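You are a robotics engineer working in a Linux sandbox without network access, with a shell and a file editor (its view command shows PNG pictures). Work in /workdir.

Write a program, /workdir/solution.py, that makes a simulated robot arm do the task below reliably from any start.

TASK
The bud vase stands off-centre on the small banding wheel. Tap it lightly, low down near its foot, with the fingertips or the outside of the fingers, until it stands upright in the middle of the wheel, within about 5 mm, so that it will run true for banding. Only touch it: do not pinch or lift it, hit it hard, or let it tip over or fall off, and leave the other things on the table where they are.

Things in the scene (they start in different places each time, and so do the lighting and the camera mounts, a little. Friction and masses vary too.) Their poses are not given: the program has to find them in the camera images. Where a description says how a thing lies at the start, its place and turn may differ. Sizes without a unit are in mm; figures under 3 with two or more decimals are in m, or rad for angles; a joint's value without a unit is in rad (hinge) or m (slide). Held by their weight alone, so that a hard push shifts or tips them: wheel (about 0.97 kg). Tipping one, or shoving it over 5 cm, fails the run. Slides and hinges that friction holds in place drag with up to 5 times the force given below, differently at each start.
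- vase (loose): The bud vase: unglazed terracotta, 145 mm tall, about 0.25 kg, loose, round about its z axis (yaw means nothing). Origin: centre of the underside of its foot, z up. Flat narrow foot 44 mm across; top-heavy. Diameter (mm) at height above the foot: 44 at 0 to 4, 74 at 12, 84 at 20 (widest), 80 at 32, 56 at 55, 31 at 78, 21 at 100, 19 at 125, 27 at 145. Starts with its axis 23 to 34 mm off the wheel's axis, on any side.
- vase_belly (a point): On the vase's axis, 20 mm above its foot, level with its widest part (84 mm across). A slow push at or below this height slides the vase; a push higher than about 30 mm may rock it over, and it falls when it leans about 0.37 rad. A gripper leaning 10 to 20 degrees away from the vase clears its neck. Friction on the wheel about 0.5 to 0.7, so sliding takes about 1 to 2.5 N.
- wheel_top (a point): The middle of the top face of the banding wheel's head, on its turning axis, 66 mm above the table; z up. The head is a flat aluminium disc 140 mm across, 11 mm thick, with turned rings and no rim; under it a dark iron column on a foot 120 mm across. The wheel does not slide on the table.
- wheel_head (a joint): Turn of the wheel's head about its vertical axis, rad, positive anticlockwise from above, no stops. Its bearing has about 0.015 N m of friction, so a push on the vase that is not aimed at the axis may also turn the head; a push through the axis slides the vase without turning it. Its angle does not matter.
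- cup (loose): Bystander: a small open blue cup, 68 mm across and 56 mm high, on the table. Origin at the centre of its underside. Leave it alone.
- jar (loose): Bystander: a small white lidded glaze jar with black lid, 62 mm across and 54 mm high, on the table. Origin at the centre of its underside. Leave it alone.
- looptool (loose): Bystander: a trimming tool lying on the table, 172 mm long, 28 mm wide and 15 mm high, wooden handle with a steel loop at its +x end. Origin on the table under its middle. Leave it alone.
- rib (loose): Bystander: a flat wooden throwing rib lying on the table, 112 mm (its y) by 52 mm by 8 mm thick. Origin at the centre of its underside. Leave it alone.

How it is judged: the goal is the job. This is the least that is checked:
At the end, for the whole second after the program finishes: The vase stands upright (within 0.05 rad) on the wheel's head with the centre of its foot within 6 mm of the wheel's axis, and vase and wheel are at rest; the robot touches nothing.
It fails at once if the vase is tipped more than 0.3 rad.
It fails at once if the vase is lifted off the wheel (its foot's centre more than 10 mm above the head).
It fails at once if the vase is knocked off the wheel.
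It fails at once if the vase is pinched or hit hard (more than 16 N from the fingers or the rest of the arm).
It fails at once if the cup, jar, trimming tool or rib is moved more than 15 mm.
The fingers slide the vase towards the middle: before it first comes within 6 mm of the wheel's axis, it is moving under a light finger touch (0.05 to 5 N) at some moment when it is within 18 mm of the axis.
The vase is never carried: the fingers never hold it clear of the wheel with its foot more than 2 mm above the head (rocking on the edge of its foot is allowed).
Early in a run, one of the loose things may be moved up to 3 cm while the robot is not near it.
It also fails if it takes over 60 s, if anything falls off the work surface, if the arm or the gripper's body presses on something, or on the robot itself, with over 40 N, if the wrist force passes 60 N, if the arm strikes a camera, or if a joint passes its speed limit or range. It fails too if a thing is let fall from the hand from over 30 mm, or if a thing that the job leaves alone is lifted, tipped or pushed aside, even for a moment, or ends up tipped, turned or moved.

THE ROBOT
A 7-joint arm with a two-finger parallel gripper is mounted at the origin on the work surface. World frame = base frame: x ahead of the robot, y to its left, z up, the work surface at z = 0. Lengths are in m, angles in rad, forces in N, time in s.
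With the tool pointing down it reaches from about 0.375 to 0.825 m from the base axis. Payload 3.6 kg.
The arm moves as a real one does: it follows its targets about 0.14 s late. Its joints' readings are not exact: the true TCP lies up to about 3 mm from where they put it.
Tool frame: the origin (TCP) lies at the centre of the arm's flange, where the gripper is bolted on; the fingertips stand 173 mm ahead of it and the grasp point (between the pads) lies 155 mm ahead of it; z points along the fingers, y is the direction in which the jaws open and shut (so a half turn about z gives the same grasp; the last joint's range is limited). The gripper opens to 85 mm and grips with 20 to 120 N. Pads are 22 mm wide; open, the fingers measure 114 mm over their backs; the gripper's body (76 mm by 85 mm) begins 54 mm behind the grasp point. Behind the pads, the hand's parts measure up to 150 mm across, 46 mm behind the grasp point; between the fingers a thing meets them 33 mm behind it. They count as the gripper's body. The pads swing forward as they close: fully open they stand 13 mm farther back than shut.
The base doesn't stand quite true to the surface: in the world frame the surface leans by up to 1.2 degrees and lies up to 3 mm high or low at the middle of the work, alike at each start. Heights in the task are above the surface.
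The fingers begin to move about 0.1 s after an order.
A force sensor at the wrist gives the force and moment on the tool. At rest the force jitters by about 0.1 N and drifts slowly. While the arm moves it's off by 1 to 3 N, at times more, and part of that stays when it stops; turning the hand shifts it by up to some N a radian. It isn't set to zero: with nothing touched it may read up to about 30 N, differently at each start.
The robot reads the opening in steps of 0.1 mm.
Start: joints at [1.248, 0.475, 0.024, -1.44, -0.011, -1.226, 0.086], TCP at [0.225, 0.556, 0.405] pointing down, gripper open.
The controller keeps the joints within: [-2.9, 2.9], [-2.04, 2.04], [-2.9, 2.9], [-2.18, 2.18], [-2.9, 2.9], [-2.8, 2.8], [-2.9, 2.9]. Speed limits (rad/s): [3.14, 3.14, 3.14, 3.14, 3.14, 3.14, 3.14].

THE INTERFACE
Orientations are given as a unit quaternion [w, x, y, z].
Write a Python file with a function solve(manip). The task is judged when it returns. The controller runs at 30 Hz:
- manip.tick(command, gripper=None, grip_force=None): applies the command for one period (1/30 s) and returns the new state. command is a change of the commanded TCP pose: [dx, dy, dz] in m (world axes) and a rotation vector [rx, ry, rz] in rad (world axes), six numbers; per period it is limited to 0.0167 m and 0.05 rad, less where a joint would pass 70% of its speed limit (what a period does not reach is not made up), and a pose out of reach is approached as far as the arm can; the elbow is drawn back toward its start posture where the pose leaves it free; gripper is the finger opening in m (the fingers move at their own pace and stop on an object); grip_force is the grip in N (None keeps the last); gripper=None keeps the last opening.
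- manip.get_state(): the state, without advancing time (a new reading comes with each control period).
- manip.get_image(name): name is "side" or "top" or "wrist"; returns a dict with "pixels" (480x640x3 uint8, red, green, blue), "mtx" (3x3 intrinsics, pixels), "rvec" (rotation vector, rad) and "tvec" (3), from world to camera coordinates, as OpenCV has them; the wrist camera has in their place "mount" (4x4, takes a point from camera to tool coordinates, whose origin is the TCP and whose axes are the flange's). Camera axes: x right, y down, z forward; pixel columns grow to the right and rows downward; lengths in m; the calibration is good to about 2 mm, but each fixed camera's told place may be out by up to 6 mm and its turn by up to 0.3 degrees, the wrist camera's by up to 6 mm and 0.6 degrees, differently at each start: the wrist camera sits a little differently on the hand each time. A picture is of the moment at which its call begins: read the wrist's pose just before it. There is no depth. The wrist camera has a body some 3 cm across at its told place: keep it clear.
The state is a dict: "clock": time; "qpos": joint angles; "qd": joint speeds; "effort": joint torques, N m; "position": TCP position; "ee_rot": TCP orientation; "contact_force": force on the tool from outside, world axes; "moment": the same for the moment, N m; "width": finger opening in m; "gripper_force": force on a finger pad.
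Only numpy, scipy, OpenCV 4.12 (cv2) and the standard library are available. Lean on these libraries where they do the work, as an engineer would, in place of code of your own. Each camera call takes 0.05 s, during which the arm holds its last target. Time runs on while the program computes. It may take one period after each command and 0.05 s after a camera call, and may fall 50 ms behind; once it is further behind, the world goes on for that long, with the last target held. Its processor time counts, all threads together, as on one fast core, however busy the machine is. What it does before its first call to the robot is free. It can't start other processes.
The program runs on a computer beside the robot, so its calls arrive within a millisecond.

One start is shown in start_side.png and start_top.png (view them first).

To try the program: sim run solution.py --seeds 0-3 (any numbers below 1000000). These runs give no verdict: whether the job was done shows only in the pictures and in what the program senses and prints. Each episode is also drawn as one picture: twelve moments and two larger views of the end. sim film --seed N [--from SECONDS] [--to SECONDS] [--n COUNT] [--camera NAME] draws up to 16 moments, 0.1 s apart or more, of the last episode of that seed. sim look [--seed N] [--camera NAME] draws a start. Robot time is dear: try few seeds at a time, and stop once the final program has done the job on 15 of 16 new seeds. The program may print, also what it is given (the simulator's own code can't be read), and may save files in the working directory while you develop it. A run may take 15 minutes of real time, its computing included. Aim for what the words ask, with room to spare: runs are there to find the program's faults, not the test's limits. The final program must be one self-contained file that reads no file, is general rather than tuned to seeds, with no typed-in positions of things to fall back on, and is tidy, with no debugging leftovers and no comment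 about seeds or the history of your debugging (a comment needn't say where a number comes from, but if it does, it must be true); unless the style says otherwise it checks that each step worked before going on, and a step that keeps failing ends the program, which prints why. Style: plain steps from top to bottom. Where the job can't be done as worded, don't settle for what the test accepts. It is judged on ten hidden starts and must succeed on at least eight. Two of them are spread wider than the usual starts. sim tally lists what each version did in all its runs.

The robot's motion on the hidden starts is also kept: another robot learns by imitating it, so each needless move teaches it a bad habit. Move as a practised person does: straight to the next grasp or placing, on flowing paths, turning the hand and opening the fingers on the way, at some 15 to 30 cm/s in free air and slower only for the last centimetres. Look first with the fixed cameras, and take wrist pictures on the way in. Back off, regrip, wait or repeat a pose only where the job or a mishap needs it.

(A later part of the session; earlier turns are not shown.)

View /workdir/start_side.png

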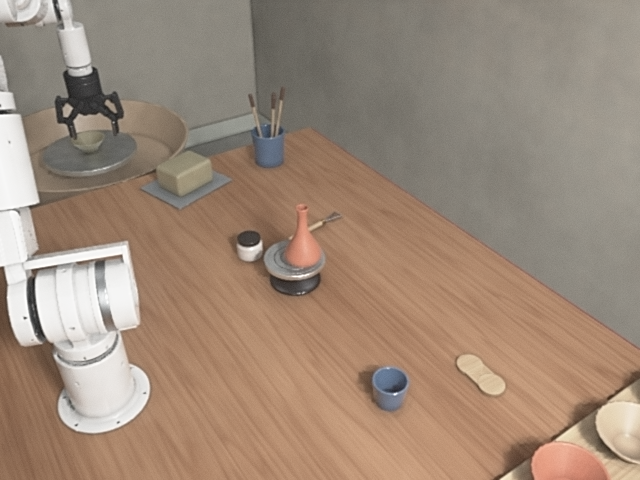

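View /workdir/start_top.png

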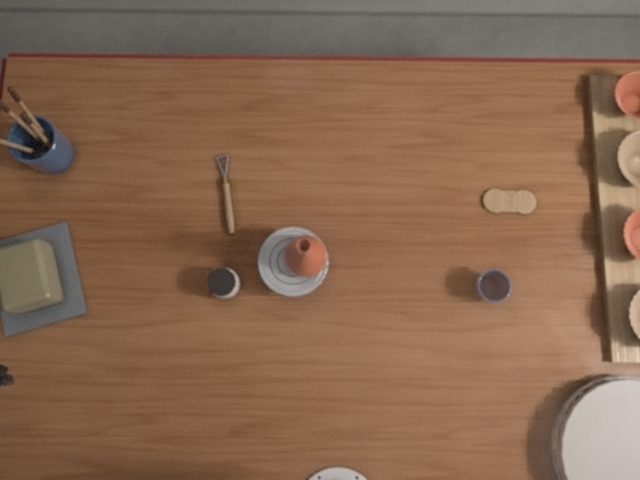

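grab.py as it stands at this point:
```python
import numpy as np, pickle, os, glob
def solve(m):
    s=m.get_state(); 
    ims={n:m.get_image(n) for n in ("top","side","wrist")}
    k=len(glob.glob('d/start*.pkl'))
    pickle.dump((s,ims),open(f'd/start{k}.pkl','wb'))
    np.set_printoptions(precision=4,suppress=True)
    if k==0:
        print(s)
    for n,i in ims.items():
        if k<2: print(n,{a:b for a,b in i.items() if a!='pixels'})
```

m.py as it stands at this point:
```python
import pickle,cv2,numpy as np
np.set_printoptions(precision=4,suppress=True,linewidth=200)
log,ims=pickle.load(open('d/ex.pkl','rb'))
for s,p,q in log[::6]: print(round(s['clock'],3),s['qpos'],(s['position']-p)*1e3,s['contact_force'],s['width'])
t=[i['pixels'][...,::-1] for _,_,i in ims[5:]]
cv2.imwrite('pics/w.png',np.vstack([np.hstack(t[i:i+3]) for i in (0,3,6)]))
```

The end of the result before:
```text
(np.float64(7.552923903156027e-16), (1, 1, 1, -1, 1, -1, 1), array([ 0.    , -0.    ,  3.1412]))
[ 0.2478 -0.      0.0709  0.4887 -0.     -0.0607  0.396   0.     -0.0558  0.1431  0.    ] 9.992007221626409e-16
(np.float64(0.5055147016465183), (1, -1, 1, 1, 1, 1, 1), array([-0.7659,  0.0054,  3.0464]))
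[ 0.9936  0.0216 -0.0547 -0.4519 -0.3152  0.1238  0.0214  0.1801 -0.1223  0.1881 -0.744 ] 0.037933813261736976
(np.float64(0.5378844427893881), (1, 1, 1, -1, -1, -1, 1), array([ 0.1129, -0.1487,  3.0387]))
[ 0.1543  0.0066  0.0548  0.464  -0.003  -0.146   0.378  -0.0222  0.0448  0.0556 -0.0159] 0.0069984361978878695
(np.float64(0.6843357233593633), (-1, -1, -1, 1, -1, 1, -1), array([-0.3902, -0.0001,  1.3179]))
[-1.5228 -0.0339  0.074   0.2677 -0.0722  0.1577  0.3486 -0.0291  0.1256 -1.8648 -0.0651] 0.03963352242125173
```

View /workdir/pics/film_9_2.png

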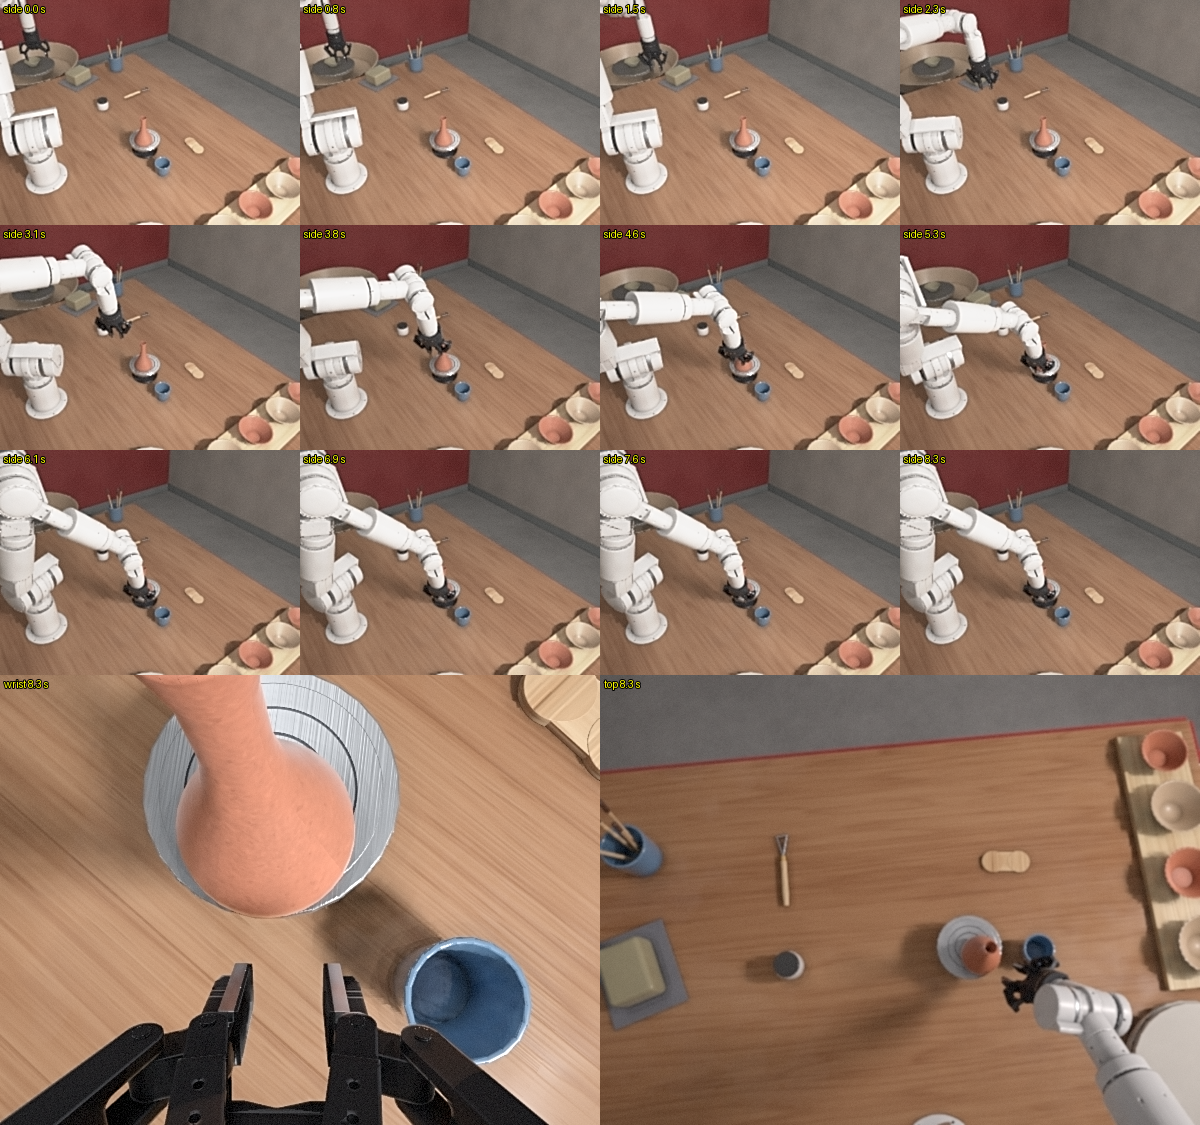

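```bash
cd /workdir; cat > emu.py <<'E'
import numpy as np, cv2
Q0=np.array([1.248,0.475,0.024,-1.44,-0.011,-1.226,0.086]);LIM=np.array([2.9,2.04,2.9,2.18,2.9,2.8,2.9])
AX=np.array([[0,0,1],[0,1,0],[0,0,1],[0,-1,0],[0,0,1],[0,-1,0],[0,0,1]],float)
OFF=np.array([[0,0,.2478],[0,.0709,0],[0,0,.4887],[0,-.0607,0],[0,0,.396],[0,-.0558,0],[0,0,.1431]])
END=np.diag([-1.,-1,1])
def fk(q):
    R=np.eye(3);p=np.zeros(3);o=[];a=[]
    for j in range(7):
        p=p+R@OFF[j];a.append(R@AX[j]);o.append(p);R=R@cv2.Rodrigues(AX[j]*q[j])[0]
    a=np.array(a);o=np.array(o)
    return p,R@END,np.vstack([np.cross(a,p-o).T,a.T]),o
def step(q,p,R,k,it=3):
    q1=q.copy()
    for i in range(it):
        pp,RR,J,_=fk(q1);e=np.r_[p-pp,cv2.Rodrigues(R@RR.T)[0].ravel()]
        Ji=J.T@np.linalg.inv(J@J.T+1e-4*np.eye(6))
        q1=np.clip(q1+Ji@e+(i==0)*k*(np.eye(7)-np.linalg.pinv(J)@J)@(Q0-q1),-LIM,LIM)
    return q1
if __name__=='__main__':
    import pickle
    from scipy.spatial.transform import Rotation as Rot
    np.set_printoptions(precision=3,suppress=True,linewidth=200)
    log,ims=pickle.load(open('d/ex.pkl','rb'))
    for k in (0,.005,.01,.02,.03,.05,.1,.2,.4):
        q=log[0][0]['qpos'].copy();qs=[]
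        for s,p,r in log: q=step(q,p,Rot.from_quat(r).as_matrix(),k);qs.append(q)
        qs=np.array(qs);qm=np.array([l[0]['qpos'] for l in log])
        print(k,np.abs(qs[:146]-qm[4:150]).max(0),qs[140],qm[144])
    t=np.array([l[0]['clock'] for l in log]);P=np.array([l[0]['position'] for l in log]);C=np.array([l[1] for l in log])
    for lag in (.1,.11,.12,.13,.14,.15):
        e=P-np.array([np.interp(t-lag,t,C[:,j]) for j in range(3)]).T;print(lag,np.abs(e[5:145]).mean(0)*1e3,np.abs(e[5:145]).max(0)*1e3)
    print(np.c_[t[1:],np.linalg.norm(np.diff(P,axis=0),axis=1)/np.diff(t)][55:75].T)
    for s,n,i in ims[3:]: print(s['clock'],end=' ')
E
python3 emu.py
```

```text
0 [0.152 0.21  0.238 0.041 0.299 0.142 0.281] [ 1.457 -0.685 -1.458 -2.18  -0.586 -0.814 -0.416] [ 1.555 -0.513 -1.647 -2.16  -0.345 -0.691 -0.628]
0.005 [0.15  0.207 0.244 0.041 0.307 0.148 0.277] [ 1.455 -0.691 -1.452 -2.18  -0.592 -0.818 -0.409] [ 1.555 -0.513 -1.647 -2.16  -0.345 -0.691 -0.628]
0.01 [0.148 0.206 0.251 0.04  0.315 0.154 0.278] [ 1.453 -0.697 -1.447 -2.18  -0.599 -0.823 -0.403] [ 1.555 -0.513 -1.647 -2.16  -0.345 -0.691 -0.628]
0.02 [0.148 0.218 0.261 0.04  0.329 0.163 0.29 ] [ 1.45  -0.707 -1.439 -2.18  -0.611 -0.831 -0.392] [ 1.555 -0.513 -1.647 -2.16  -0.345 -0.691 -0.628]
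0.03 [0.151 0.226 0.269 0.039 0.338 0.17  0.298] [ 1.449 -0.714 -1.432 -2.18  -0.619 -0.837 -0.384] [ 1.555 -0.513 -1.647 -2.16  -0.345 -0.691 -0.628]
0.05 [0.154 0.236 0.277 0.039 0.349 0.179 0.309] [ 1.446 -0.724 -1.424 -2.18  -0.629 -0.845 -0.375] [ 1.555 -0.513 -1.647 -2.16  -0.345 -0.691 -0.628]
0.1 [0.157 0.247 0.286 0.039 0.36  0.188 0.319] [ 1.444 -0.733 -1.417 -2.18  -0.639 -0.852 -0.365] [ 1.555 -0.513 -1.647 -2.16  -0.345 -0.691 -0.628]
0.2 [0.159 0.253 0.292 0.039 0.367 0.194 0.325] [ 1.443 -0.738 -1.412 -2.18  -0.645 -0.857 -0.36 ] [ 1.555 -0.513 -1.647 -2.16  -0.345 -0.691 -0.628]
0.4 [0.16  0.258 0.296 0.04  0.372 0.198 0.33 ] [ 1.443 -0.742 -1.409 -2.18  -0.648 -0.86  -0.356] [ 1.555 -0.513 -1.647 -2.16  -0.345 -0.691 -0.628]
0.1 [2.748 4.417 2.08 ] [ 5.479 10.385  5.703]
0.11 [2.837 2.893 2.007] [5.619 7.992 5.281]
0.12 [2.929 1.68  1.945] [5.758 5.955 4.647]
0.13 [3.026 1.357 1.893] [5.898 5.348 3.585]
0.14 [3.122 2.85  1.863] [6.039 6.955 3.566]
0.15 [3.219 4.427 2.003] [ 6.179 10.04   3.812]
[[2.05  2.083 2.117 2.15  2.183 2.267 2.3   2.333 2.367 2.4   2.433 2.467 2.5   2.533 2.567 2.6   2.633 2.667 2.7   2.733]
 [0.35  0.349 0.349 0.355 0.361 0.324 0.262 0.232 0.228 0.25  0.311 0.311 0.316 0.316 0.314 0.314 0.313 0.31  0.308 0.306]]
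2.1833 2.7333 3.2833 3.8333 4.3833 4.9333 5.4833 6.0333 6.8833 6.8833 6.8833
```

```bash
cd /workdir; cat > st.py <<'E'
import numpy as np
from scipy.spatial.transform import Rotation as Rot
np.set_printoptions(precision=0,suppress=True,linewidth=200)
VZ=np.array([0,4,12,20,32,55,78,100,125,145])/1e3;VR=np.array([44,44,74,84,80,56,31,21,19,27])/2e3
SEC=np.array([[0,11,8],[10,11,8],[12,11,14.5],[36,11,14.5],[40,20,20],[51,20,32],[70,20,48]])/1e3
def box(b,hx,hy):
    u=np.linspace(-1,1,7);return [(sx*hx,sy*hy,-b) for sx in u for sy in u if max(abs(sx),abs(sy))==1]
pad=np.array([p for b in np.arange(0,.0371,.002) for p in box(b,.011,.008)])
rib=np.array([p for b in np.arange(.012,.0371,.005) for p in box(b,.007,.0145)])
link=np.array([p for b in np.arange(.04,.11,.005) for p in box(b,.014,np.interp(b,[.04,.051,.087,.095,.11],[.02,.032,.063,.063,.045]))]+[p for b in np.arange(.04,.11,.005) for p in box(b,.02,.02)])
body=np.array([p for b in np.arange(.072,.2,.01) for p in box(b,.038,.0425)])
cam=np.array([p for b in (.127,.142,.157) for p in box(b,.015,.015)])+[.079,.006,0]
zz=np.linspace(0,.145,146);rr=np.interp(zz,VZ,VR)
def gap(P): return np.hypot(np.maximum(np.hypot(P[:,0],P[:,1])[:,None]-rr,0),P[:,2:3]-zz).min()
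T={k:[] for k in 'rib link body cam cz low'.split()}
for lam in range(10,75,5):
    for k in T:T[k].append([lam])
    for psi in range(0,101,10):
        R=(Rot.from_euler('ZY',[psi,-lam],degrees=True)*Rot.from_euler('x',np.pi)).as_matrix()
        h=max(.014,.007+.011*np.sin(np.radians(lam)))
        P=pad@R.T+[0,0,h];sc=P[:,0]+np.interp(P[:,2],VZ,VR);w=np.exp((sc-sc.max())/2e-4);c=w@P/w.sum()
        o=np.array([-sc.max(),-c[1],h])
        for k,v in (('rib',rib),('link',link),('body',body),('cam',cam)):T[k][-1].append(1e3*gap(v@R.T+o))
        T['cz'][-1].append(c[2]*1e3);T['low'][-1].append(1e3*(np.vstack([rib,link,body])@R.T+o)[:,2].min())
for k in T: print(k);print(np.array(T[k]))
E
python3 st.py
```

```text
rib
[[10.  6.  6.  5.  3.  2.  0.  0.  0.  0.  0.  0.]
 [15.  7.  6.  5.  4.  2.  1.  0.  0.  0.  0.  0.]
 [20.  8.  8.  6.  5.  3.  2.  0.  0.  0.  0.  0.]
 [25.  9.  8.  7.  6.  4.  3.  1.  0.  0.  0.  0.]
 [30. 10. 10.  8.  7.  5.  4.  2.  0.  0.  0.  0.]
 [35. 11. 11.  9.  8.  6.  4.  2.  0.  0.  0.  0.]
 [40. 12. 11. 10.  8.  7.  5.  3.  1.  0.  0.  0.]
 [45. 12. 12. 10.  9.  7.  5.  3.  1.  0.  0.  0.]
 [50. 12. 12. 10.  9.  7.  5.  3.  1.  0.  0.  0.]
 [55. 13. 12. 11.  9.  7.  5.  3.  1.  0.  0.  0.]
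 [60. 13. 12. 11.  9.  7.  5.  3.  1.  0.  0.  0.]
 [65. 13. 12. 11.  9.  7.  5.  3.  1.  0.  0.  0.]
 [70. 13. 12. 11.  9.  7.  5.  3.  0.  0.  0.  0.]]
link
[[10. 11. 10.  9.  7.  5.  4.  3.  2.  0.  0.  0.]
 [15. 14. 14. 12. 10.  8.  7.  5.  4.  2.  0.  0.]
 [20. 18. 17. 16. 14. 12. 10.  8.  6.  5.  0.  0.]
 [25. 21. 21. 19. 17. 15. 13. 10.  8.  6.  0.  0.]
 [30. 25. 24. 22. 20. 18. 16. 13. 10.  8.  0.  0.]
 [35. 28. 27. 25. 23. 21. 18. 16. 13. 10.  0.  0.]
 [40. 30. 30. 28. 26. 23. 21. 18. 14. 11.  0.  0.]
 [45. 32. 32. 30. 28. 26. 23. 20. 16. 12.  1.  0.]
 [50. 35. 34. 32. 30. 28. 25. 21. 18. 13.  0.  0.]
 [55. 36. 36. 34. 32. 29. 26. 23. 19. 14.  0.  0.]
 [60. 38. 37. 36. 33. 31. 28. 24. 20. 14.  0.  0.]
 [65. 39. 38. 36. 34. 31. 28. 24. 19. 14.  0.  0.]
 [70. 39. 39. 37. 35. 32. 28. 24. 19. 14.  0.  0.]]
body
[[10. 14. 14. 13.  9.  6.  0.  0.  0.  0.  0.  0.]
 [15. 21. 20. 19. 15. 12.  6.  1.  0.  0.  0.  0.]
 [20. 28. 27. 26. 22. 19. 13.  8.  2.  0.  0.  0.]
 [25. 35. 34. 33. 29. 26. 20. 14.  8.  2.  0.  0.]
 [30. 42. 41. 40. 36. 33. 27. 21. 15.  9.  0.  0.]
 [35. 48. 48. 46. 43. 39. 34. 28. 22. 15.  0.  0.]
 [40. 53. 53. 51. 48. 45. 40. 34. 28. 21.  1.  0.]
 [45. 58. 57. 56. 53. 50. 45. 39. 33. 25.  6.  0.]
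 [50. 62. 62. 60. 57. 54. 49. 44. 38. 31.  8.  0.]
 [55. 66. 65. 64. 61. 58. 53. 48. 42. 34. 13.  0.]
 [60. 69. 68. 67. 64. 61. 56. 51. 45. 37. 15.  0.]
 [65. 72. 71. 70. 67. 62. 57. 52. 45. 38. 15.  0.]
 [70. 74. 73. 71. 67. 62. 57. 52. 45. 38. 14.  0.]]
cam
[[ 10.   5.   5.   5.   5.   5.   8.  13.  18.  24.  39.  54.]
 [ 15.  11.  11.  10.  10.  10.  11.  13.  16.  19.  30.  44.]
 [ 20.  18.  17.  16.  16.  15.  16.  17.  17.  18.  23.  36.]
 [ 25.  25.  24.  23.  22.  22.  22.  22.  21.  21.  20.  28.]
 [ 30.  33.  32.  31.  30.  29.  28.  28.  26.  25.  19.  22.]
 [ 35.  43.  42.  41.  39.  37.  36.  34.  32.  30.  22.  18.]
 [ 40.  54.  53.  51.  49.  47.  44.  42.  39.  36.  25.  16.]
 [ 45.  65.  64.  62.  60.  57.  54.  50.  47.  42.  30.  16.]
 [ 50.  76.  75.  73.  71.  68.  64.  60.  55.  50.  34.  18.]
 [ 55.  87.  86.  84.  82.  78.  74.  70.  65.  58.  40.  21.]
 [ 60.  97.  97.  95.  92.  89.  85.  80.  74.  67.  45.  26.]
 [ 65. 108. 107. 105. 103.  99.  95.  90.  83.  76.  53.  31.]
 [ 70. 118. 118. 116. 113. 109. 105.  99.  93.  86.  62.  38.]]
cz
[[10. 20. 20. 20. 20. 20. 20. 20. 20. 20. 21. 21.]
 [15. 20. 20. 20. 20. 20. 20. 21. 21. 21. 21. 22.]
 [20. 20. 20. 20. 20. 20. 20. 20. 20. 20. 21. 22.]
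 [25. 19. 19. 20. 20. 20. 20. 20. 20. 21. 21. 22.]
 [30. 20. 20. 20. 20. 20. 20. 20. 20. 20. 21. 23.]
 [35. 20. 20. 20. 20. 20. 20. 20. 20. 20. 21. 24.]
 [40. 21. 21. 21. 21. 21. 21. 21. 21. 21. 21. 25.]
 [45. 23. 23. 23. 23. 23. 23. 23. 22. 22. 21. 27.]
 [50. 24. 24. 24. 24. 24. 24. 24. 23. 22. 21. 27.]
 [55. 25. 25. 25. 25. 25. 25. 25. 24. 23. 21. 26.]
 [60. 26. 26. 26. 26. 26. 26. 26. 25. 22. 21. 24.]
 [65. 27. 27. 27. 27. 27. 27. 26. 23. 21. 21. 22.]
 [70. 28. 28. 27. 27. 27. 26. 25. 23. 22. 21. 20.]]
low
[[10. 25. 25. 25. 25. 25. 25. 25. 25. 25. 25. 25.]
 [15. 24. 24. 24. 24. 24. 24. 24. 24. 24. 24. 24.]
 [20. 23. 23. 23. 23. 23. 23. 23. 23. 23. 23. 23.]
 [25. 22. 22. 22. 22. 22. 22. 22. 22. 22. 22. 22.]
 [30. 21. 21. 21. 21. 21. 21. 21. 21. 21. 21. 21.]
 [35. 20. 20. 20. 20. 20. 20. 20. 20. 20. 20. 20.]
 [40. 19. 19. 19. 19. 19. 19. 19. 19. 19. 19. 19.]
 [45. 18. 18. 18. 18. 18. 18. 18. 18. 18. 18. 18.]
 [50. 18. 18. 18. 18. 18. 18. 18. 18. 18. 18. 18.]
 [55. 17. 17. 17. 17. 17. 17. 17. 17. 17. 17. 17.]
 [60. 16. 16. 16. 16. 16. 16. 16. 16. 16. 16. 16.]
 [65. 13. 13. 13. 13. 13. 13. 13. 13. 13. 13. 13.]
 [70.  6.  6.  6.  6.  6.  6.  6.  6.  6.  6.  6.]]
```

```bash
cd /workdir; cat > solution.py <<'E'
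"""Centre the bud vase on the banding wheel with a light push of the shut fingertips.

A hand pose is [x, y, z, heading, lean, roll]: the place of the shut fingertips, the bearing of
the hand's camera side, the hand's lean back from that bearing, and its lean to the side.
A scene is [wheel x, wheel y, wheel z, vase x, vase y], wheel z being the top of its head.
"""
import itertools
from typing import NamedTuple

import cv2
import numpy as np
from scipy.interpolate import BPoly
from scipy.ndimage import gaussian_filter1d
from scipy.optimize import least_squares
from scipy.spatial.transform import Rotation

# The vase and the wheel.
VASE_Z = np.array([0, 4, 12, 20, 32, 55, 78, 100, 125, 145]) / 1000
VASE_R = np.array([44, 44, 74, 84, 80, 56, 31, 21, 19, 27]) / 2000
BELLY_Z, BELLY_R = 0.020, 0.042
WHEEL_Z, WHEEL_R = 0.066, 0.070

# The robot.
PERIOD, PICTURE_TIME, LAG = 1 / 30, 0.05, 0.125
TIP_SHUT, TIP_OPEN = 0.173, 0.160          # fingertips ahead of the flange
PAD_HALF_WIDTH, PAD_THICKNESS = 0.011, 0.008
SHOULDER = np.array([0, 0, 0.248])
WRIST_TO_TIP = 0.316
REACH = (0.44, 0.84)                       # easy distances from shoulder to wrist
MAX_TWIST = 2.5                            # of the hand, from facing away from the base

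# The job.
FREE_SPEED, TURN_SPEED, PUSH_SPEED = 0.30, 1.35, 0.025
STAND_OFF = 0.012                          # gap to the vase at which the slow push begins
TIP_HEIGHT = 0.010                         # lowest corner of the fingers above the wheel
FORCE_LIMIT = 8.0
CENTRED = 0.0035
TRIES = 4


class Failure(Exception):
    """A step that cannot be made to work."""


def unit(angle):
    return np.stack([np.cos(angle), np.sin(angle), np.zeros_like(angle)], axis=-1)


def vase_foot(scene):
    return scene[[3, 4, 2]]


def off_centre(scene):
    return np.linalg.norm(scene[3:] - scene[:2])


def bearing_to_middle(scene):
    return np.arctan2(scene[1] - scene[4], scene[0] - scene[3])


def gap_to_vase(points):
    """Rough distance to the vase from points given relative to its foot."""
    height = points[..., 2]
    beside = np.hypot(points[..., 0], points[..., 1]) - np.interp(height, VASE_Z, VASE_R)
    return np.hypot(np.maximum(beside, 0), np.maximum(height - VASE_Z[-1], 0))


# ---------------------------------------------------------------- seeing

class View(NamedTuple):
    """A picture and its camera: intrinsics, axes (as columns) and place."""
    pixels: np.ndarray
    mtx: np.ndarray
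    axes: np.ndarray
    place: np.ndarray

    def project(self, points):
        rays = (points - self.place) @ self.axes @ self.mtx.T
        return rays[..., :2] / rays[..., 2:]

    def colours(self, at):
        return cv2.remap(self.pixels, at.astype(np.float32), None, cv2.INTER_LINEAR).astype(np.float32)

    def shows(self, points, margin):
        size = np.array(self.pixels.shape[1::-1])
        at = self.project(points)
        return np.all((at > margin) & (at < size - margin), axis=-1)


def redness(colours):
    """About 0 on the wheel, 0.15 on the table and 0.25 on the vase, in light or in shadow."""
    return (colours[..., 0] - colours[..., 1]) / (colours[..., 0] + colours[..., 1] + 1)


def plan_view(view, centre, half_size, cell):
    """The redness of a level square about a point, and the place of each of its cells."""
    steps = np.arange(-half_size, half_size + cell / 2, cell)
    places = centre + np.stack(np.meshgrid(steps, steps, [0.0]), axis=-1)[:, :, 0]
    return redness(view.colours(view.project(places))), places


def ring_mean(image, inner, outer, cell):
    """The mean of a plan view over a ring about each of its cells."""
    steps = np.arange(-round(outer / cell), round(outer / cell) + 1) * cell
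    radius = np.hypot(*np.meshgrid(steps, steps))
    ring = ((radius >= inner) & (radius <= outer)).astype(np.float32)
    return cv2.filter2D(image, -1, ring / ring.sum())


def search_wheel(view):
    """The grey disc of the wheel's size on the table ahead of the robot."""
    cell = 0.003
    red, places = plan_view(view, np.array([0.55, 0, WHEEL_Z]), 0.36, cell)
    grey = (red < 0.5 * np.median(red)).astype(np.float32)
    score = (ring_mean(grey, 0.7 * WHEEL_R, WHEEL_R, cell)
             - ring_mean(grey, WHEEL_R + cell, 1.3 * WHEEL_R, cell))
    if score.max() < 0.4:
        raise Failure("the wheel is not to be seen from above")
    return places[np.unravel_index(score.argmax(), score.shape)]


def search_vase(view, wheel):
    """The scene with the vase put at the red disc of its size over the wheel."""
    cell = 0.002
    red, places = plan_view(view, wheel + [0, 0, BELLY_Z], 0.12, cell)
    red = np.clip(red, 0, 0.3)
    score = ring_mean(red, 0, BELLY_R, cell) - 0.5 * ring_mean(red, BELLY_R, BELLY_R + 0.008, cell)
    score[np.linalg.norm(places[..., :2] - wheel[:2], axis=-1) > 0.058] = -1
    return np.r_[wheel, places[np.unravel_index(score.argmax(), score.shape)][:2]]


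def find_edges(view, points, tangents, reach, feature):
    """Search across an outline, `reach` pixels each way, for the steepest rise of a feature.

    The rise is sought towards the right of each tangent as the picture shows it. Returns the
    edge pixels, the search directions, and the colours just before and just after each edge.
    """
    at = view.project(points)
    along = view.project(points + 0.001 * tangents) - at
    across = np.c_[-along[:, 1], along[:, 0]] / np.linalg.norm(along, axis=1, keepdims=True)
    steps = np.arange(-reach - 3, reach + 3.25, 0.5)
    colours = view.colours(at[:, None] + steps[:, None] * across[:, None])
    rise = gaussian_filter1d(feature(colours), 2, axis=1, order=1)
    rows, best = np.arange(len(points)), 6 + rise[:, 6:-6].argmax(axis=1)
    before, peak, after = (rise[rows, best + k] for k in (-1, 0, 1))
    shift = np.clip(0.25 * (after - before) / np.maximum(2 * peak - before - after, 1e-9), -0.5, 0.5)
    edges = at + (steps[best] + shift)[:, None] * across
    return edges, across, colours[rows, best - 6], colours[rows, best + 6]


def fit_to_edges(view, points, motion, edges, across, pull, doubt):
    """The change that lays points on their edges, and the pixel misses that are left.

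    `motion` (point, xyz, unknown) tells how the unknowns move the points. The change is drawn
    towards `pull`, loosely where `doubt` is large.
    """
    def misses(change):
        return np.sum((view.project(points + motion @ change) - edges) * across, axis=1)

    fit = least_squares(lambda change: np.r_[misses(change), (change - pull) / doubt],
                        np.zeros(len(pull)), loss="soft_l1", f_scale=0.7, x_scale=0.001, max_nfev=8)
    return fit.x, misses(fit.x)


def outlines(view, scene):
    """Points on the visible outlines of the wheel's top and of the vase's belly.

    Returns them with tangents that have the grey of the wheel on their left in the picture, and
    a flag for those on the vase.
    """
    angles = np.radians(np.arange(0, 360, 4))
    out, round_about = unit(angles), unit(angles + np.pi / 2)
    foot = vase_foot(scene)

    rim = scene[:3] + WHEEL_R * out
    sight = view.place - rim
    rays = rim[:, None] + np.linspace(0, VASE_Z[-1], 30)[:, None] * (sight / sight[:, 2:])[:, None]
    side_hidden = np.sum(sight * out, axis=1) < 0.15 * sight[:, 2]
    on_rim = side_hidden & (gap_to_vase(rays - foot).min(axis=1) > 0.004)

    eye = view.place - foot
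    below = VASE_Z < eye[2] - 0.01
    grazed = ((VASE_R[below] - (out @ eye)[:, None]) / (eye[2] - VASE_Z[below])).argmax(axis=1)
    belly = foot + VASE_R[grazed, None] * out + VASE_Z[grazed, None] * [0, 0, 1]
    on_belly = VASE_Z[grazed] < 0.04

    points = np.vstack([rim[on_rim], belly[on_belly]])
    tangents = np.vstack([round_about[on_rim], -round_about[on_belly]])
    on_vase = np.arange(len(points)) >= on_rim.sum()
    inside = view.shows(points, 5)
    return points[inside], tangents[inside], on_vase[inside]


def measure(view, guess):
    """Fit the scene to a picture, starting from a guess. None if the picture doesn't bear it out."""
    pixels_per_m = view.mtx[0, 0] / np.linalg.norm(view.place - guess[:3])
    scene = guess
    for reach in (0.012, 0.004, 0.002):
        points, tangents, on_vase = outlines(view, scene)
        if len(points) < 20:
            return None
        edges, across, grey, red = find_edges(
            view, points, tangents, max(2, round(reach * pixels_per_m)), redness)
        good = ((redness(grey) < 0.6 * redness(red)) & (redness(red) - redness(grey) > 0.06)
                & (grey[:, 1] > 0.45 * red[:, 1]))
        motion = np.where(on_vase[:, None, None], np.eye(5)[[3, 4, 2]], np.eye(5)[:3])
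        change, misses = fit_to_edges(view, points[good], motion[good], edges[good], across[good],
                                      guess - scene, np.array([0.01, 0.01, 0.001, 0.01, 0.01]))
        scene = scene + change
    fitting = on_vase[good][np.abs(misses) < max(1, 0.001 * pixels_per_m)]
    return scene if min(fitting.sum(), (~fitting).sum()) >= 12 else None


def true_mount(picture, opening):
    """Correct the told place of the wrist camera by the open fingertips in its picture."""
    corners = np.array([[PAD_HALF_WIDTH, opening / 2 + PAD_THICKNESS, TIP_OPEN - 0.008],
                        [PAD_HALF_WIDTH, opening / 2 + PAD_THICKNESS, TIP_OPEN],
                        [PAD_HALF_WIDTH, opening / 2, TIP_OPEN],
                        [-PAD_HALF_WIDTH, opening / 2, TIP_OPEN],
                        [-PAD_HALF_WIDTH, opening / 2, TIP_OPEN - 0.020]])
    sides = np.diff(corners, axis=0)
    points = (corners[:-1, None] + np.linspace(0.25, 0.75, 8)[:, None] * sides[:, None]).reshape(-1, 3)
    tangents = np.repeat(sides / np.linalg.norm(sides, axis=1, keepdims=True), 8, axis=0)
    points = np.vstack([points, points * [1, -1, 1]])
    tangents = np.vstack([tangents, tangents * [-1, 1, -1]])
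    motion = np.broadcast_to(-np.eye(3), (len(points), 3, 3))

    told = np.asarray(picture["mount"])
    mount = told.copy()
    for reach in (22, 12, 5, 3):
        view = View(picture["pixels"], np.asarray(picture["mtx"]), mount[:3, :3], mount[:3, 3])
        edges, across, _, _ = find_edges(view, points, tangents, reach, lambda colours: colours[..., 0])
        change, misses = fit_to_edges(view, points, motion, edges, across, (told - mount)[:3, 3], 0.005)
        mount[:3, 3] += change
    if np.median(np.abs(misses)) > 1.5 or np.abs(mount - told).max() > 0.010:
        print("The fingertips are unclear in the wrist picture: keeping the camera's told place.")
        return told
    return mount


# ---------------------------------------------------------------- planning

def hand_axes(angles):
    """The tool's rotation for [heading, lean, roll]."""
    return Rotation.from_euler("ZYX", angles * np.array([1, -1, 1]) + [0, 0, np.pi])


def hull_points(sections, spacing, per_side):
    """Points on a square-cut shape given by rows of (behind the tips, half x, half y), in mm."""
    behind, half_x, half_y = np.array(sections).T / 1000
    steps = np.linspace(-1, 1, per_side)
    return np.array([[x * np.interp(b, behind, half_x), y * np.interp(b, behind, half_y), -b]
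                     for b in np.arange(behind[0], behind[-1] + 1e-6, spacing)
                     for x in steps for y in steps if max(abs(x), abs(y)) == 1])


PADS = hull_points([(0, 11, 8), (36, 11, 8)], 0.001, 17)
LINKS_AND_BODY = np.vstack([hull_points([(40, 20, 20), (51, 20, 32), (90, 14, 64)], 0.010, 3),
                            hull_points([(72, 38, 43), (232, 45, 45)], 0.020, 5),
                            hull_points([(122, 20, 20), (162, 20, 20)], 0.020, 3) + [0.079, 0.006, 0]])
HAND = np.vstack([hull_points([(0, 11, 8), (36, 11, 15)], 0.012, 3), LINKS_AND_BODY])


def list_stances():
    """The hand poses that touch only the belly, for a push along x on a vase at the origin."""
    stances = []
    for angles in itertools.product(range(-45, 46, 15), range(0, 31, 5), range(-60, 61, 5)):
        angles = np.radians(angles)
        axes = hand_axes(angles)
        pads = axes.apply(PADS)
        height = TIP_HEIGHT - pads[:, 2].min()
        lead = pads[:, 0] + np.interp(pads[:, 2] + height, VASE_Z, VASE_R)
        touch = np.average(pads, axis=0, weights=np.exp((lead - lead.max()) / 0.0002))
        tip = np.array([-lead.max(), -touch[1], height])
        rest = tip + axes.apply(LINKS_AND_BODY)
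        if (gap_to_vase(rest).min() > 0.015 and rest[:, 2].min() > 0.006
                and touch[2] + height < BELLY_Z + 0.004 and -touch @ axes.apply([0, 0, 1]) < 0.015):
            stances.append(np.r_[tip, angles])
    return np.array(stances)


STANCES = list_stances()


def place_stance(stance, foot, bearing, gap=0.0):
    """The hand pose of a stance for a push along a bearing, `gap` short of the vase."""
    tip = Rotation.from_euler("z", bearing).apply(stance[..., :3] - [gap, 0, 0])
    return np.concatenate([foot + tip, stance[..., 3:] + [bearing, 0, 0]], axis=-1)


def choose_stance(scene, pose):
    """The plainest stance that the arm reaches with ease, and the bearing of its push."""
    choices = []
    for bearing in bearing_to_middle(scene) + np.array([-2, 0, 2]) * np.pi:
        poses = place_stance(STANCES, vase_foot(scene), bearing, STAND_OFF)
        wrist = poses[:, :3] - hand_axes(poses[:, 3:]).apply([0, 0, WRIST_TO_TIP]) - SHOULDER
        reach = np.linalg.norm(wrist, axis=1)
        twist = np.abs(poses[:, 3] - np.arctan2(wrist[:, 1], wrist[:, 0]))
        cost = (np.sum(((STANCES[:, 3:] - [0, 0.4, 0]) / [0.4, 0.3, 0.6]) ** 2, axis=1)
                + ((poses[:, 3] - pose[3]) / 1.5) ** 2
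                + ((reach - np.clip(reach, *REACH)) / 0.008) ** 2
                + (np.maximum(twist - MAX_TWIST, 0) / 0.03) ** 2)
        choices.append((cost.min(), STANCES[cost.argmin()], bearing))
    return min(choices, key=lambda choice: choice[0])[1:]


def smooth_path(start, start_rate, between, end, end_rate):
    """A Bezier curve in time, as quick as the speed limits allow. Returns it and its duration."""
    for duration in np.arange(0.7, 10, 0.1):
        handle = duration / (len(between) + 3)
        knots = np.array([start, start + handle * start_rate, *between, end - handle * end_rate, end])
        path = BPoly(knots[:, None], [0, duration])
        rates = path(np.linspace(0.15, 1, 18) * duration, 1)
        if (np.linalg.norm(rates[:, :3], axis=1).max() <= FREE_SPEED
                and np.linalg.norm(rates[:, 3:], axis=1).max() <= TURN_SPEED):
            break
    return path, duration


def plan_approach(pose, rate, scene, goal, bearing):
    """The lowest arc to the start of the push that keeps the hand clear of the vase."""
    forward, up = np.r_[unit(bearing), 0, 0, 0], np.eye(6)[2]
    for rise in np.arange(0.06, 0.40, 0.04):
        above = goal + rise * up - 0.03 * forward
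        halfway = (pose + above) / 2
        halfway[2] = max(halfway[2], above[2])
        between = [halfway, above, goal + 0.25 * rise * up - 0.02 * forward]
        path, duration = smooth_path(pose, rate, between, goal, PUSH_SPEED * forward)
        poses = path(np.linspace(0, duration, 40))
        hand = poses[:, None, :3] + HAND @ hand_axes(poses[:, 3:]).inv().as_matrix()
        from_ends = np.linalg.norm(poses[:, None, :3] - [pose[:3], goal[:3]], axis=2).min(axis=1)
        room = np.minimum(0.006 + 0.15 * from_ends, 0.035)
        if np.all(gap_to_vase(hand - vase_foot(scene)).min(axis=1) > room):
            return path, duration
    raise Failure("there is no clear way to the side of the vase")


# ---------------------------------------------------------------- moving

class Robot:
    """Leads the arm through hand poses and takes its pictures."""

    def __init__(self, manip):
        self.manip = manip
        self.state = manip.get_state()
        self.mount = true_mount(manip.get_image("wrist"), self.state["width"])
        self.sent = self.flange()
        heading, pitch, roll = self.sent[1].as_euler("ZYX")
        self.pose = np.r_[self.tip(), heading, -pitch, roll % (2 * np.pi) - np.pi]
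        self.history = [np.r_[self.state["clock"], self.pose]]
        self.trim = np.zeros(6)

    def flange(self):
        return np.array(self.state["position"]), Rotation.from_quat(np.roll(self.state["ee_rot"], -1))

    def tip(self):
        place, axes = self.flange()
        return place + axes.apply([0, 0, TIP_SHUT])

    def go(self, pose):
        """Command a hand pose for one period, and trim away what the arm has failed to follow."""
        axes = Rotation.from_rotvec(self.trim[3:]) * hand_axes(pose[3:])
        shift = pose[:3] + self.trim[:3] - axes.apply([0, 0, TIP_SHUT]) - self.sent[0]
        turn = (axes * self.sent[1].inv()).as_rotvec()
        share = 1 / max(1, np.linalg.norm(shift) / 0.0166, np.linalg.norm(turn) / 0.0499)
        self.state = self.manip.tick(share * np.r_[shift, turn], gripper=0.001, grip_force=20)
        self.sent = self.sent[0] + share * shift, Rotation.from_rotvec(share * turn) * self.sent[1]
        self.pose = pose

        self.history = self.history[-9:] + [np.r_[self.state["clock"], pose]]
        times, *past = np.transpose(self.history)
        due = np.array([np.interp(self.state["clock"] - LAG, times, values) for values in past])
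        miss = np.r_[due[:3] - self.tip(), (hand_axes(due[3:]) * self.flange()[1].inv()).as_rotvec()]
        self.trim = np.clip(self.trim + 0.06 * miss, -0.03, 0.03)

    def wrist_camera(self):
        """The axes and the place of the wrist camera."""
        place, axes = self.flange()
        return axes.as_matrix() @ self.mount[:3, :3], place + axes.apply(self.mount[:3, 3])

    def faces(self, point):
        """Whether a point lies well inside the wrist camera's picture, clear of the fingers."""
        axes, place = self.wrist_camera()
        right, down, ahead = (point - place) @ axes
        return abs(right) < 0.6 * ahead and -0.55 * ahead < down < 0.1 * ahead

    def wrist_view(self):
        self.state = self.manip.get_state()
        camera = self.wrist_camera()
        picture = self.manip.get_image("wrist")
        return View(picture["pixels"], np.asarray(picture["mtx"]), *camera)

    def top_view(self):
        picture = self.manip.get_image("top")
        axes = Rotation.from_rotvec(np.ravel(picture["rvec"])).as_matrix().T
        return View(picture["pixels"], np.asarray(picture["mtx"]), axes, -axes @ np.ravel(picture["tvec"]))


def look_from_above(robot):
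    """Find the wheel and the vase with the fixed camera."""
    for _ in range(TRIES):
        view = robot.top_view()
        scene = measure(view, search_vase(view, search_wheel(view)))
        if scene is not None:
            return scene
    raise Failure("the vase is not to be seen on the wheel")


def approach(robot, scene):
    """Swing in behind the vase, looking on the way and planning anew if the vase has been moved.

    Returns the scene as the wrist camera saw it (None if it never did), the stance and the bearing.
    """
    rate, seen = np.zeros(6), None
    while True:
        stance, bearing = choose_stance(scene, robot.pose)
        planned = scene[3:] - scene[:2]
        goal = aim = place_stance(stance, vase_foot(scene), bearing, STAND_OFF)
        path, duration = plan_approach(robot.pose, rate, scene, goal, bearing)
        time, next_look = 0.0, 0.8
        correction = eased = np.zeros(6)
        while time < duration:
            near = np.linalg.norm(robot.tip() - scene[:3]) < 0.30
            looking = time >= next_look and (not near or robot.faces(scene[:3]))
            time += PERIOD + looking * PICTURE_TIME / 2
            eased = eased + 0.25 * (aim - goal - eased)
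            correction = correction + 0.25 * (eased - correction)
            robot.go(path(min(time, duration)) + correction)
            if not looking:
                continue
            time += PICTURE_TIME / 2
            next_look = time + (0.3 if near else 0.8)
            view = robot.wrist_view() if near else robot.top_view()
            found = measure(view, search_vase(view, scene[:3]))
            if found is None:
                continue
            scene, seen = found, found if near else None
            if np.linalg.norm(scene[3:] - scene[:2] - planned) > 0.005:
                rate = path(min(time, duration), 1)
                break
            bearing += (bearing_to_middle(scene) - bearing + np.pi) % (2 * np.pi) - np.pi
            aim = place_stance(stance, vase_foot(scene), bearing, STAND_OFF)
        else:
            return seen, stance, bearing


def push(robot, scene, stance, bearing):
    """Slide the vase along the bearing until the wrist camera shows it level with the wheel's axis."""
    forward = unit(bearing)
    rest_force = np.array(robot.state["contact_force"])
    velocity, blind = PUSH_SPEED * forward, 0
    tip = robot.tip()
    for _ in range(40):
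        touching = place_stance(stance, vase_foot(scene), bearing)
        to_go = (scene[:3] - vase_foot(scene)) @ forward
        if to_go < 0.0007:
            break
        # The fingers go as far as the vase still has to, plus any clear gap between them and it.
        gap = (touching[:3] - tip) @ forward
        end = touching[:3] + (to_go - min(gap, 0.002)) * forward
        for _ in range(5):
            error = end - robot.pose[:3]
            ahead = error @ forward
            wanted = np.clip(5 * ahead, 0, PUSH_SPEED) * forward + 2 * (error - ahead * forward)
            velocity = velocity + 0.6 * (wanted - velocity)
            turn = 0.1 * (touching[3:] - robot.pose[3:])
            robot.go(robot.pose + np.r_[velocity * PERIOD, turn])
            if np.linalg.norm(robot.state["contact_force"] - rest_force) > FORCE_LIMIT:
                print("The push met too much force.")
                return scene
        found = measure(robot.wrist_view(), scene)
        if found is not None:
            scene, tip, blind = found, robot.tip(), 0
        elif (blind := blind + 1) == 3:
            print("The wrist camera lost the vase during the push.")
            break
    return scene


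def withdraw(robot, bearing):
    """Draw the fingers back from the vase, then up."""
    back, up, still = -np.r_[unit(bearing), 0, 0, 0], np.eye(6)[2], np.zeros(6)
    start = robot.pose
    path, duration = smooth_path(start, still, [start + 0.025 * back], start + 0.035 * (back + up), still)
    for time in np.arange(PERIOD, duration + LAG, PERIOD):
        robot.go(path(min(time, duration)))


def check(robot, scene):
    """Measure where the vase stands, now that nothing touches it."""
    for take_view in (robot.wrist_view, robot.wrist_view, robot.top_view):
        view = take_view()
        found = measure(view, search_vase(view, scene[:3]))
        if found is not None:
            return found
    raise Failure("the vase is no longer to be seen upright on the wheel")


def solve(manip):
    robot = Robot(manip)
    try:
        # 1. Find the wheel and the vase.
        scene = look_from_above(robot)

        for _ in range(TRIES):
            # 2. Bring the shut fingertips low behind the vase, on the side away from the axis.
            seen, stance, bearing = approach(robot, scene)

            # 3. Slide the vase to the middle, provided that the wrist camera has it in sight.
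            if seen is not None:
                scene = push(robot, seen, stance, bearing)

            # 4. Take the fingers away and check.
            withdraw(robot, bearing)
            scene = check(robot, scene)
            print(f"The vase stands {1000 * off_centre(scene):.1f} mm from the wheel's axis.")
            if off_centre(scene) < CENTRED:
                return
        raise Failure(f"the vase is still off centre after {TRIES} pushes")
    except Failure as failure:
        print(f"Stopped: {failure}.")
E
cat > tv.py <<'E'
import pickle,cv2,numpy as np,time
t=time.time();import solution as S;print('import',time.time()-t,len(S.STANCES))
from scipy.spatial.transform import Rotation as Rot
np.set_printoptions(precision=1,suppress=True,linewidth=200)
def fixed(i):
    ax=Rot.from_rotvec(np.ravel(i['rvec'])).as_matrix().T
    return S.View(i['pixels'],i['mtx'],ax,-ax@np.ravel(i['tvec']))
def overlay(v,sc,z=1):
    im=cv2.resize(v.pixels[...,::-1],None,fx=z,fy=z,interpolation=cv2.INTER_CUBIC)
    if sc is None: return im
    p,t,ov=S.outlines(v,sc)
    for u,o in zip(v.project(p),ov): cv2.circle(im,tuple((((u+.5)*z-.5)*16).astype(int)),16,(0,255,0) if o else (255,0,0),-1,cv2.LINE_AA,4)
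    return im
if __name__=='__main__':
  for k in range(8):
    s,im=pickle.load(open(f'd/start{k}.pkl','rb'))
    t=time.time();m=S.true_mount(im['wrist'],s['width']);t1=time.time()
    v=fixed(im['top']);g=S.search_vase(v,S.search_wheel(v));t2=time.time();sc=S.measure(v,g);t3=time.time()
    s2=S.measure(fixed(im['side']),sc)
    print((m-im['wrist']['mount'])[:3,3]*1e3,g*1e3,sc*1e3,(sc[3:]-sc[:2])*1e3,None if s2 is None else ((s2[3:]-s2[:2])*1e3,(s2-sc)*1e3),np.diff([t,t1,t2,t3])*1e3)
  log,ims=pickle.load(open('d/ex.pkl','rb'))
  m=S.true_mount(ims[2][2],ims[2][0]['width']);v=fixed(ims[0][2]);sc=S.measure(v,S.search_vase(v,S.search_wheel(v)));out=[]
  for s,n,i in ims[3:]:
    if n=='wrist':
        R=Rot.from_quat(np.roll(s['ee_rot'],-1));v=S.View(i['pixels'],i['mtx'],R.as_matrix()@m[:3,:3],s['position']+R.apply(m[:3,3]))
    else: v=fixed(i)
    t=time.time();g=S.search_vase(v,sc[:3]);f=S.measure(v,g);t=time.time()-t
    print(n,g[3:]*1e3,None if f is None else (f*1e3,(f[3:]-f[:2])*1e3),round(t*1e3))
    if f is not None: sc=f
    out.append(overlay(v,f))
  cv2.imwrite('pics/w.png',np.vstack([np.hstack(out[i:i+3]) for i in (0,3,6)]))
E
python3 tv.py
```

View /workdir/pics/w.png

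```text
import 0.5897932052612305 408
[ 6.2 -1.1 -0.5] [ 433. -111.   66.  411. -129.] [ 434.  -109.6   66.   411.4 -131.6] [-22.6 -22. ] (array([-20.3, -17.1]), array([-0.1,  6.9, -0.1,  2.2, 11.9])) [10.7 19.   8.7]
[ 1.4 -0.5  2.8] [559. -87.  66. 581. -75.] [558.2 -86.3  66.3 582.2 -75.5] [23.9 10.8] (array([22.9, 10.4]), array([-4.7, -1.7, -0.4, -5.8, -2.1])) [10.2 16.1  9.2]
[4.3 3.8 1.1] [646. 105.  66. 626. 113.] [648.4 103.7  65.8 626.7 113.5] [-21.7   9.9] (array([-20.8,  12.9]), array([ -3.8, -25. ,  -0.4,  -2.9, -22. ])) [ 8.1 14.8  8. ]
[ 5.1 -2.2  2.1] [592.   0.  66. 564. -10.] [591.9   1.   66.2 562.  -10.5] [-29.9 -11.5] (array([-24.2,  -7.7]), array([-13.1,  -7.6,  -0.6,  -7.4,  -3.8])) [ 7.1 14.5  7.9]
[ 1.9 -2.2  4.5] [529. -12.  66. 551. -32.] [526.7 -10.6  66.  553.6 -32.5] [ 27. -22.] (array([ 28.2, -17.4]), array([5.8, 2. , 0.2, 7.1, 6.5])) [ 9.7 14.9  9.1]
[ 0.9 -0.4 -4.6] [505.   9.  66. 479.  -3.] [505.3   8.3  65.4 478.5  -4.2] [-26.7 -12.4] (array([-22. , -10.5]), array([-3. , -2.8, -0.2,  1.8, -0.9])) [ 7.8 15.4  9.2]
[-2.4 -1.7 -2.5] [448. 111.  66. 452.  91.] [448.7 112.6  65.9 451.4  89.5] [  2.7 -23.1] (array([  2.3, -22.9]), array([-0.6, -0.7, -0.1, -1. , -0.5])) [ 8.2 16.1  8.7]
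[2.  1.3 1.5] [553.  78.  66. 557.  52.] [551.2  79.   66.2 557.2  50.4] [  6.  -28.7] (array([  6.6, -22.9]), array([-5.9, -0.6, -0.1, -5.3,  5.1])) [ 7.9 16.1  8.3]
wrist [ 408.  -133.6] (array([ 429.8, -114.8,   64.8,  408.6, -135.4]), array([-21.2, -20.6])) 12
wrist [ 407.8 -132.8] (array([ 429.9, -113.2,   64.5,  409. , -134. ]), array([-20.9, -20.9])) 12
wrist [ 409.9 -131.2] (array([ 429.4, -112.9,   65. ,  409.6, -131.4]), array([-19.8, -18.5])) 14
wrist [ 407.4 -130.9] (array([ 429.5, -112.1,   64.1,  409. , -129.4]), array([-20.5, -17.3])) 13
wrist [ 407.5 -130.1] (array([ 429.2, -111.7,   64. ,  408.5, -129.1]), array([-20.7, -17.3])) 12
wrist [ 407.2 -129.7] (array([ 428.8, -111.7,   64.5,  408. , -129.1]), array([-20.8, -17.3])) 11
wrist [ 406.8 -129.7] (array([ 428.6, -111.7,   65.1,  407.6, -129.2]), array([-21. , -17.5])) 12
wrist [ 408.6 -129.7] (array([ 428.8, -111.9,   66. ,  407.4, -129.6]), array([-21.5, -17.7])) 12
wrist [ 406.8 -129.9] (array([ 428.8, -111.9,   66.1,  407.5, -129.5]), array([-21.3, -17.6])) 12
side [482.8 -91.9] None 14
top [ 410.8 -127.9] (array([ 434.1, -109.5,   66.2,  410.8, -131.3]), array([-23.3, -21.8])) 13
```

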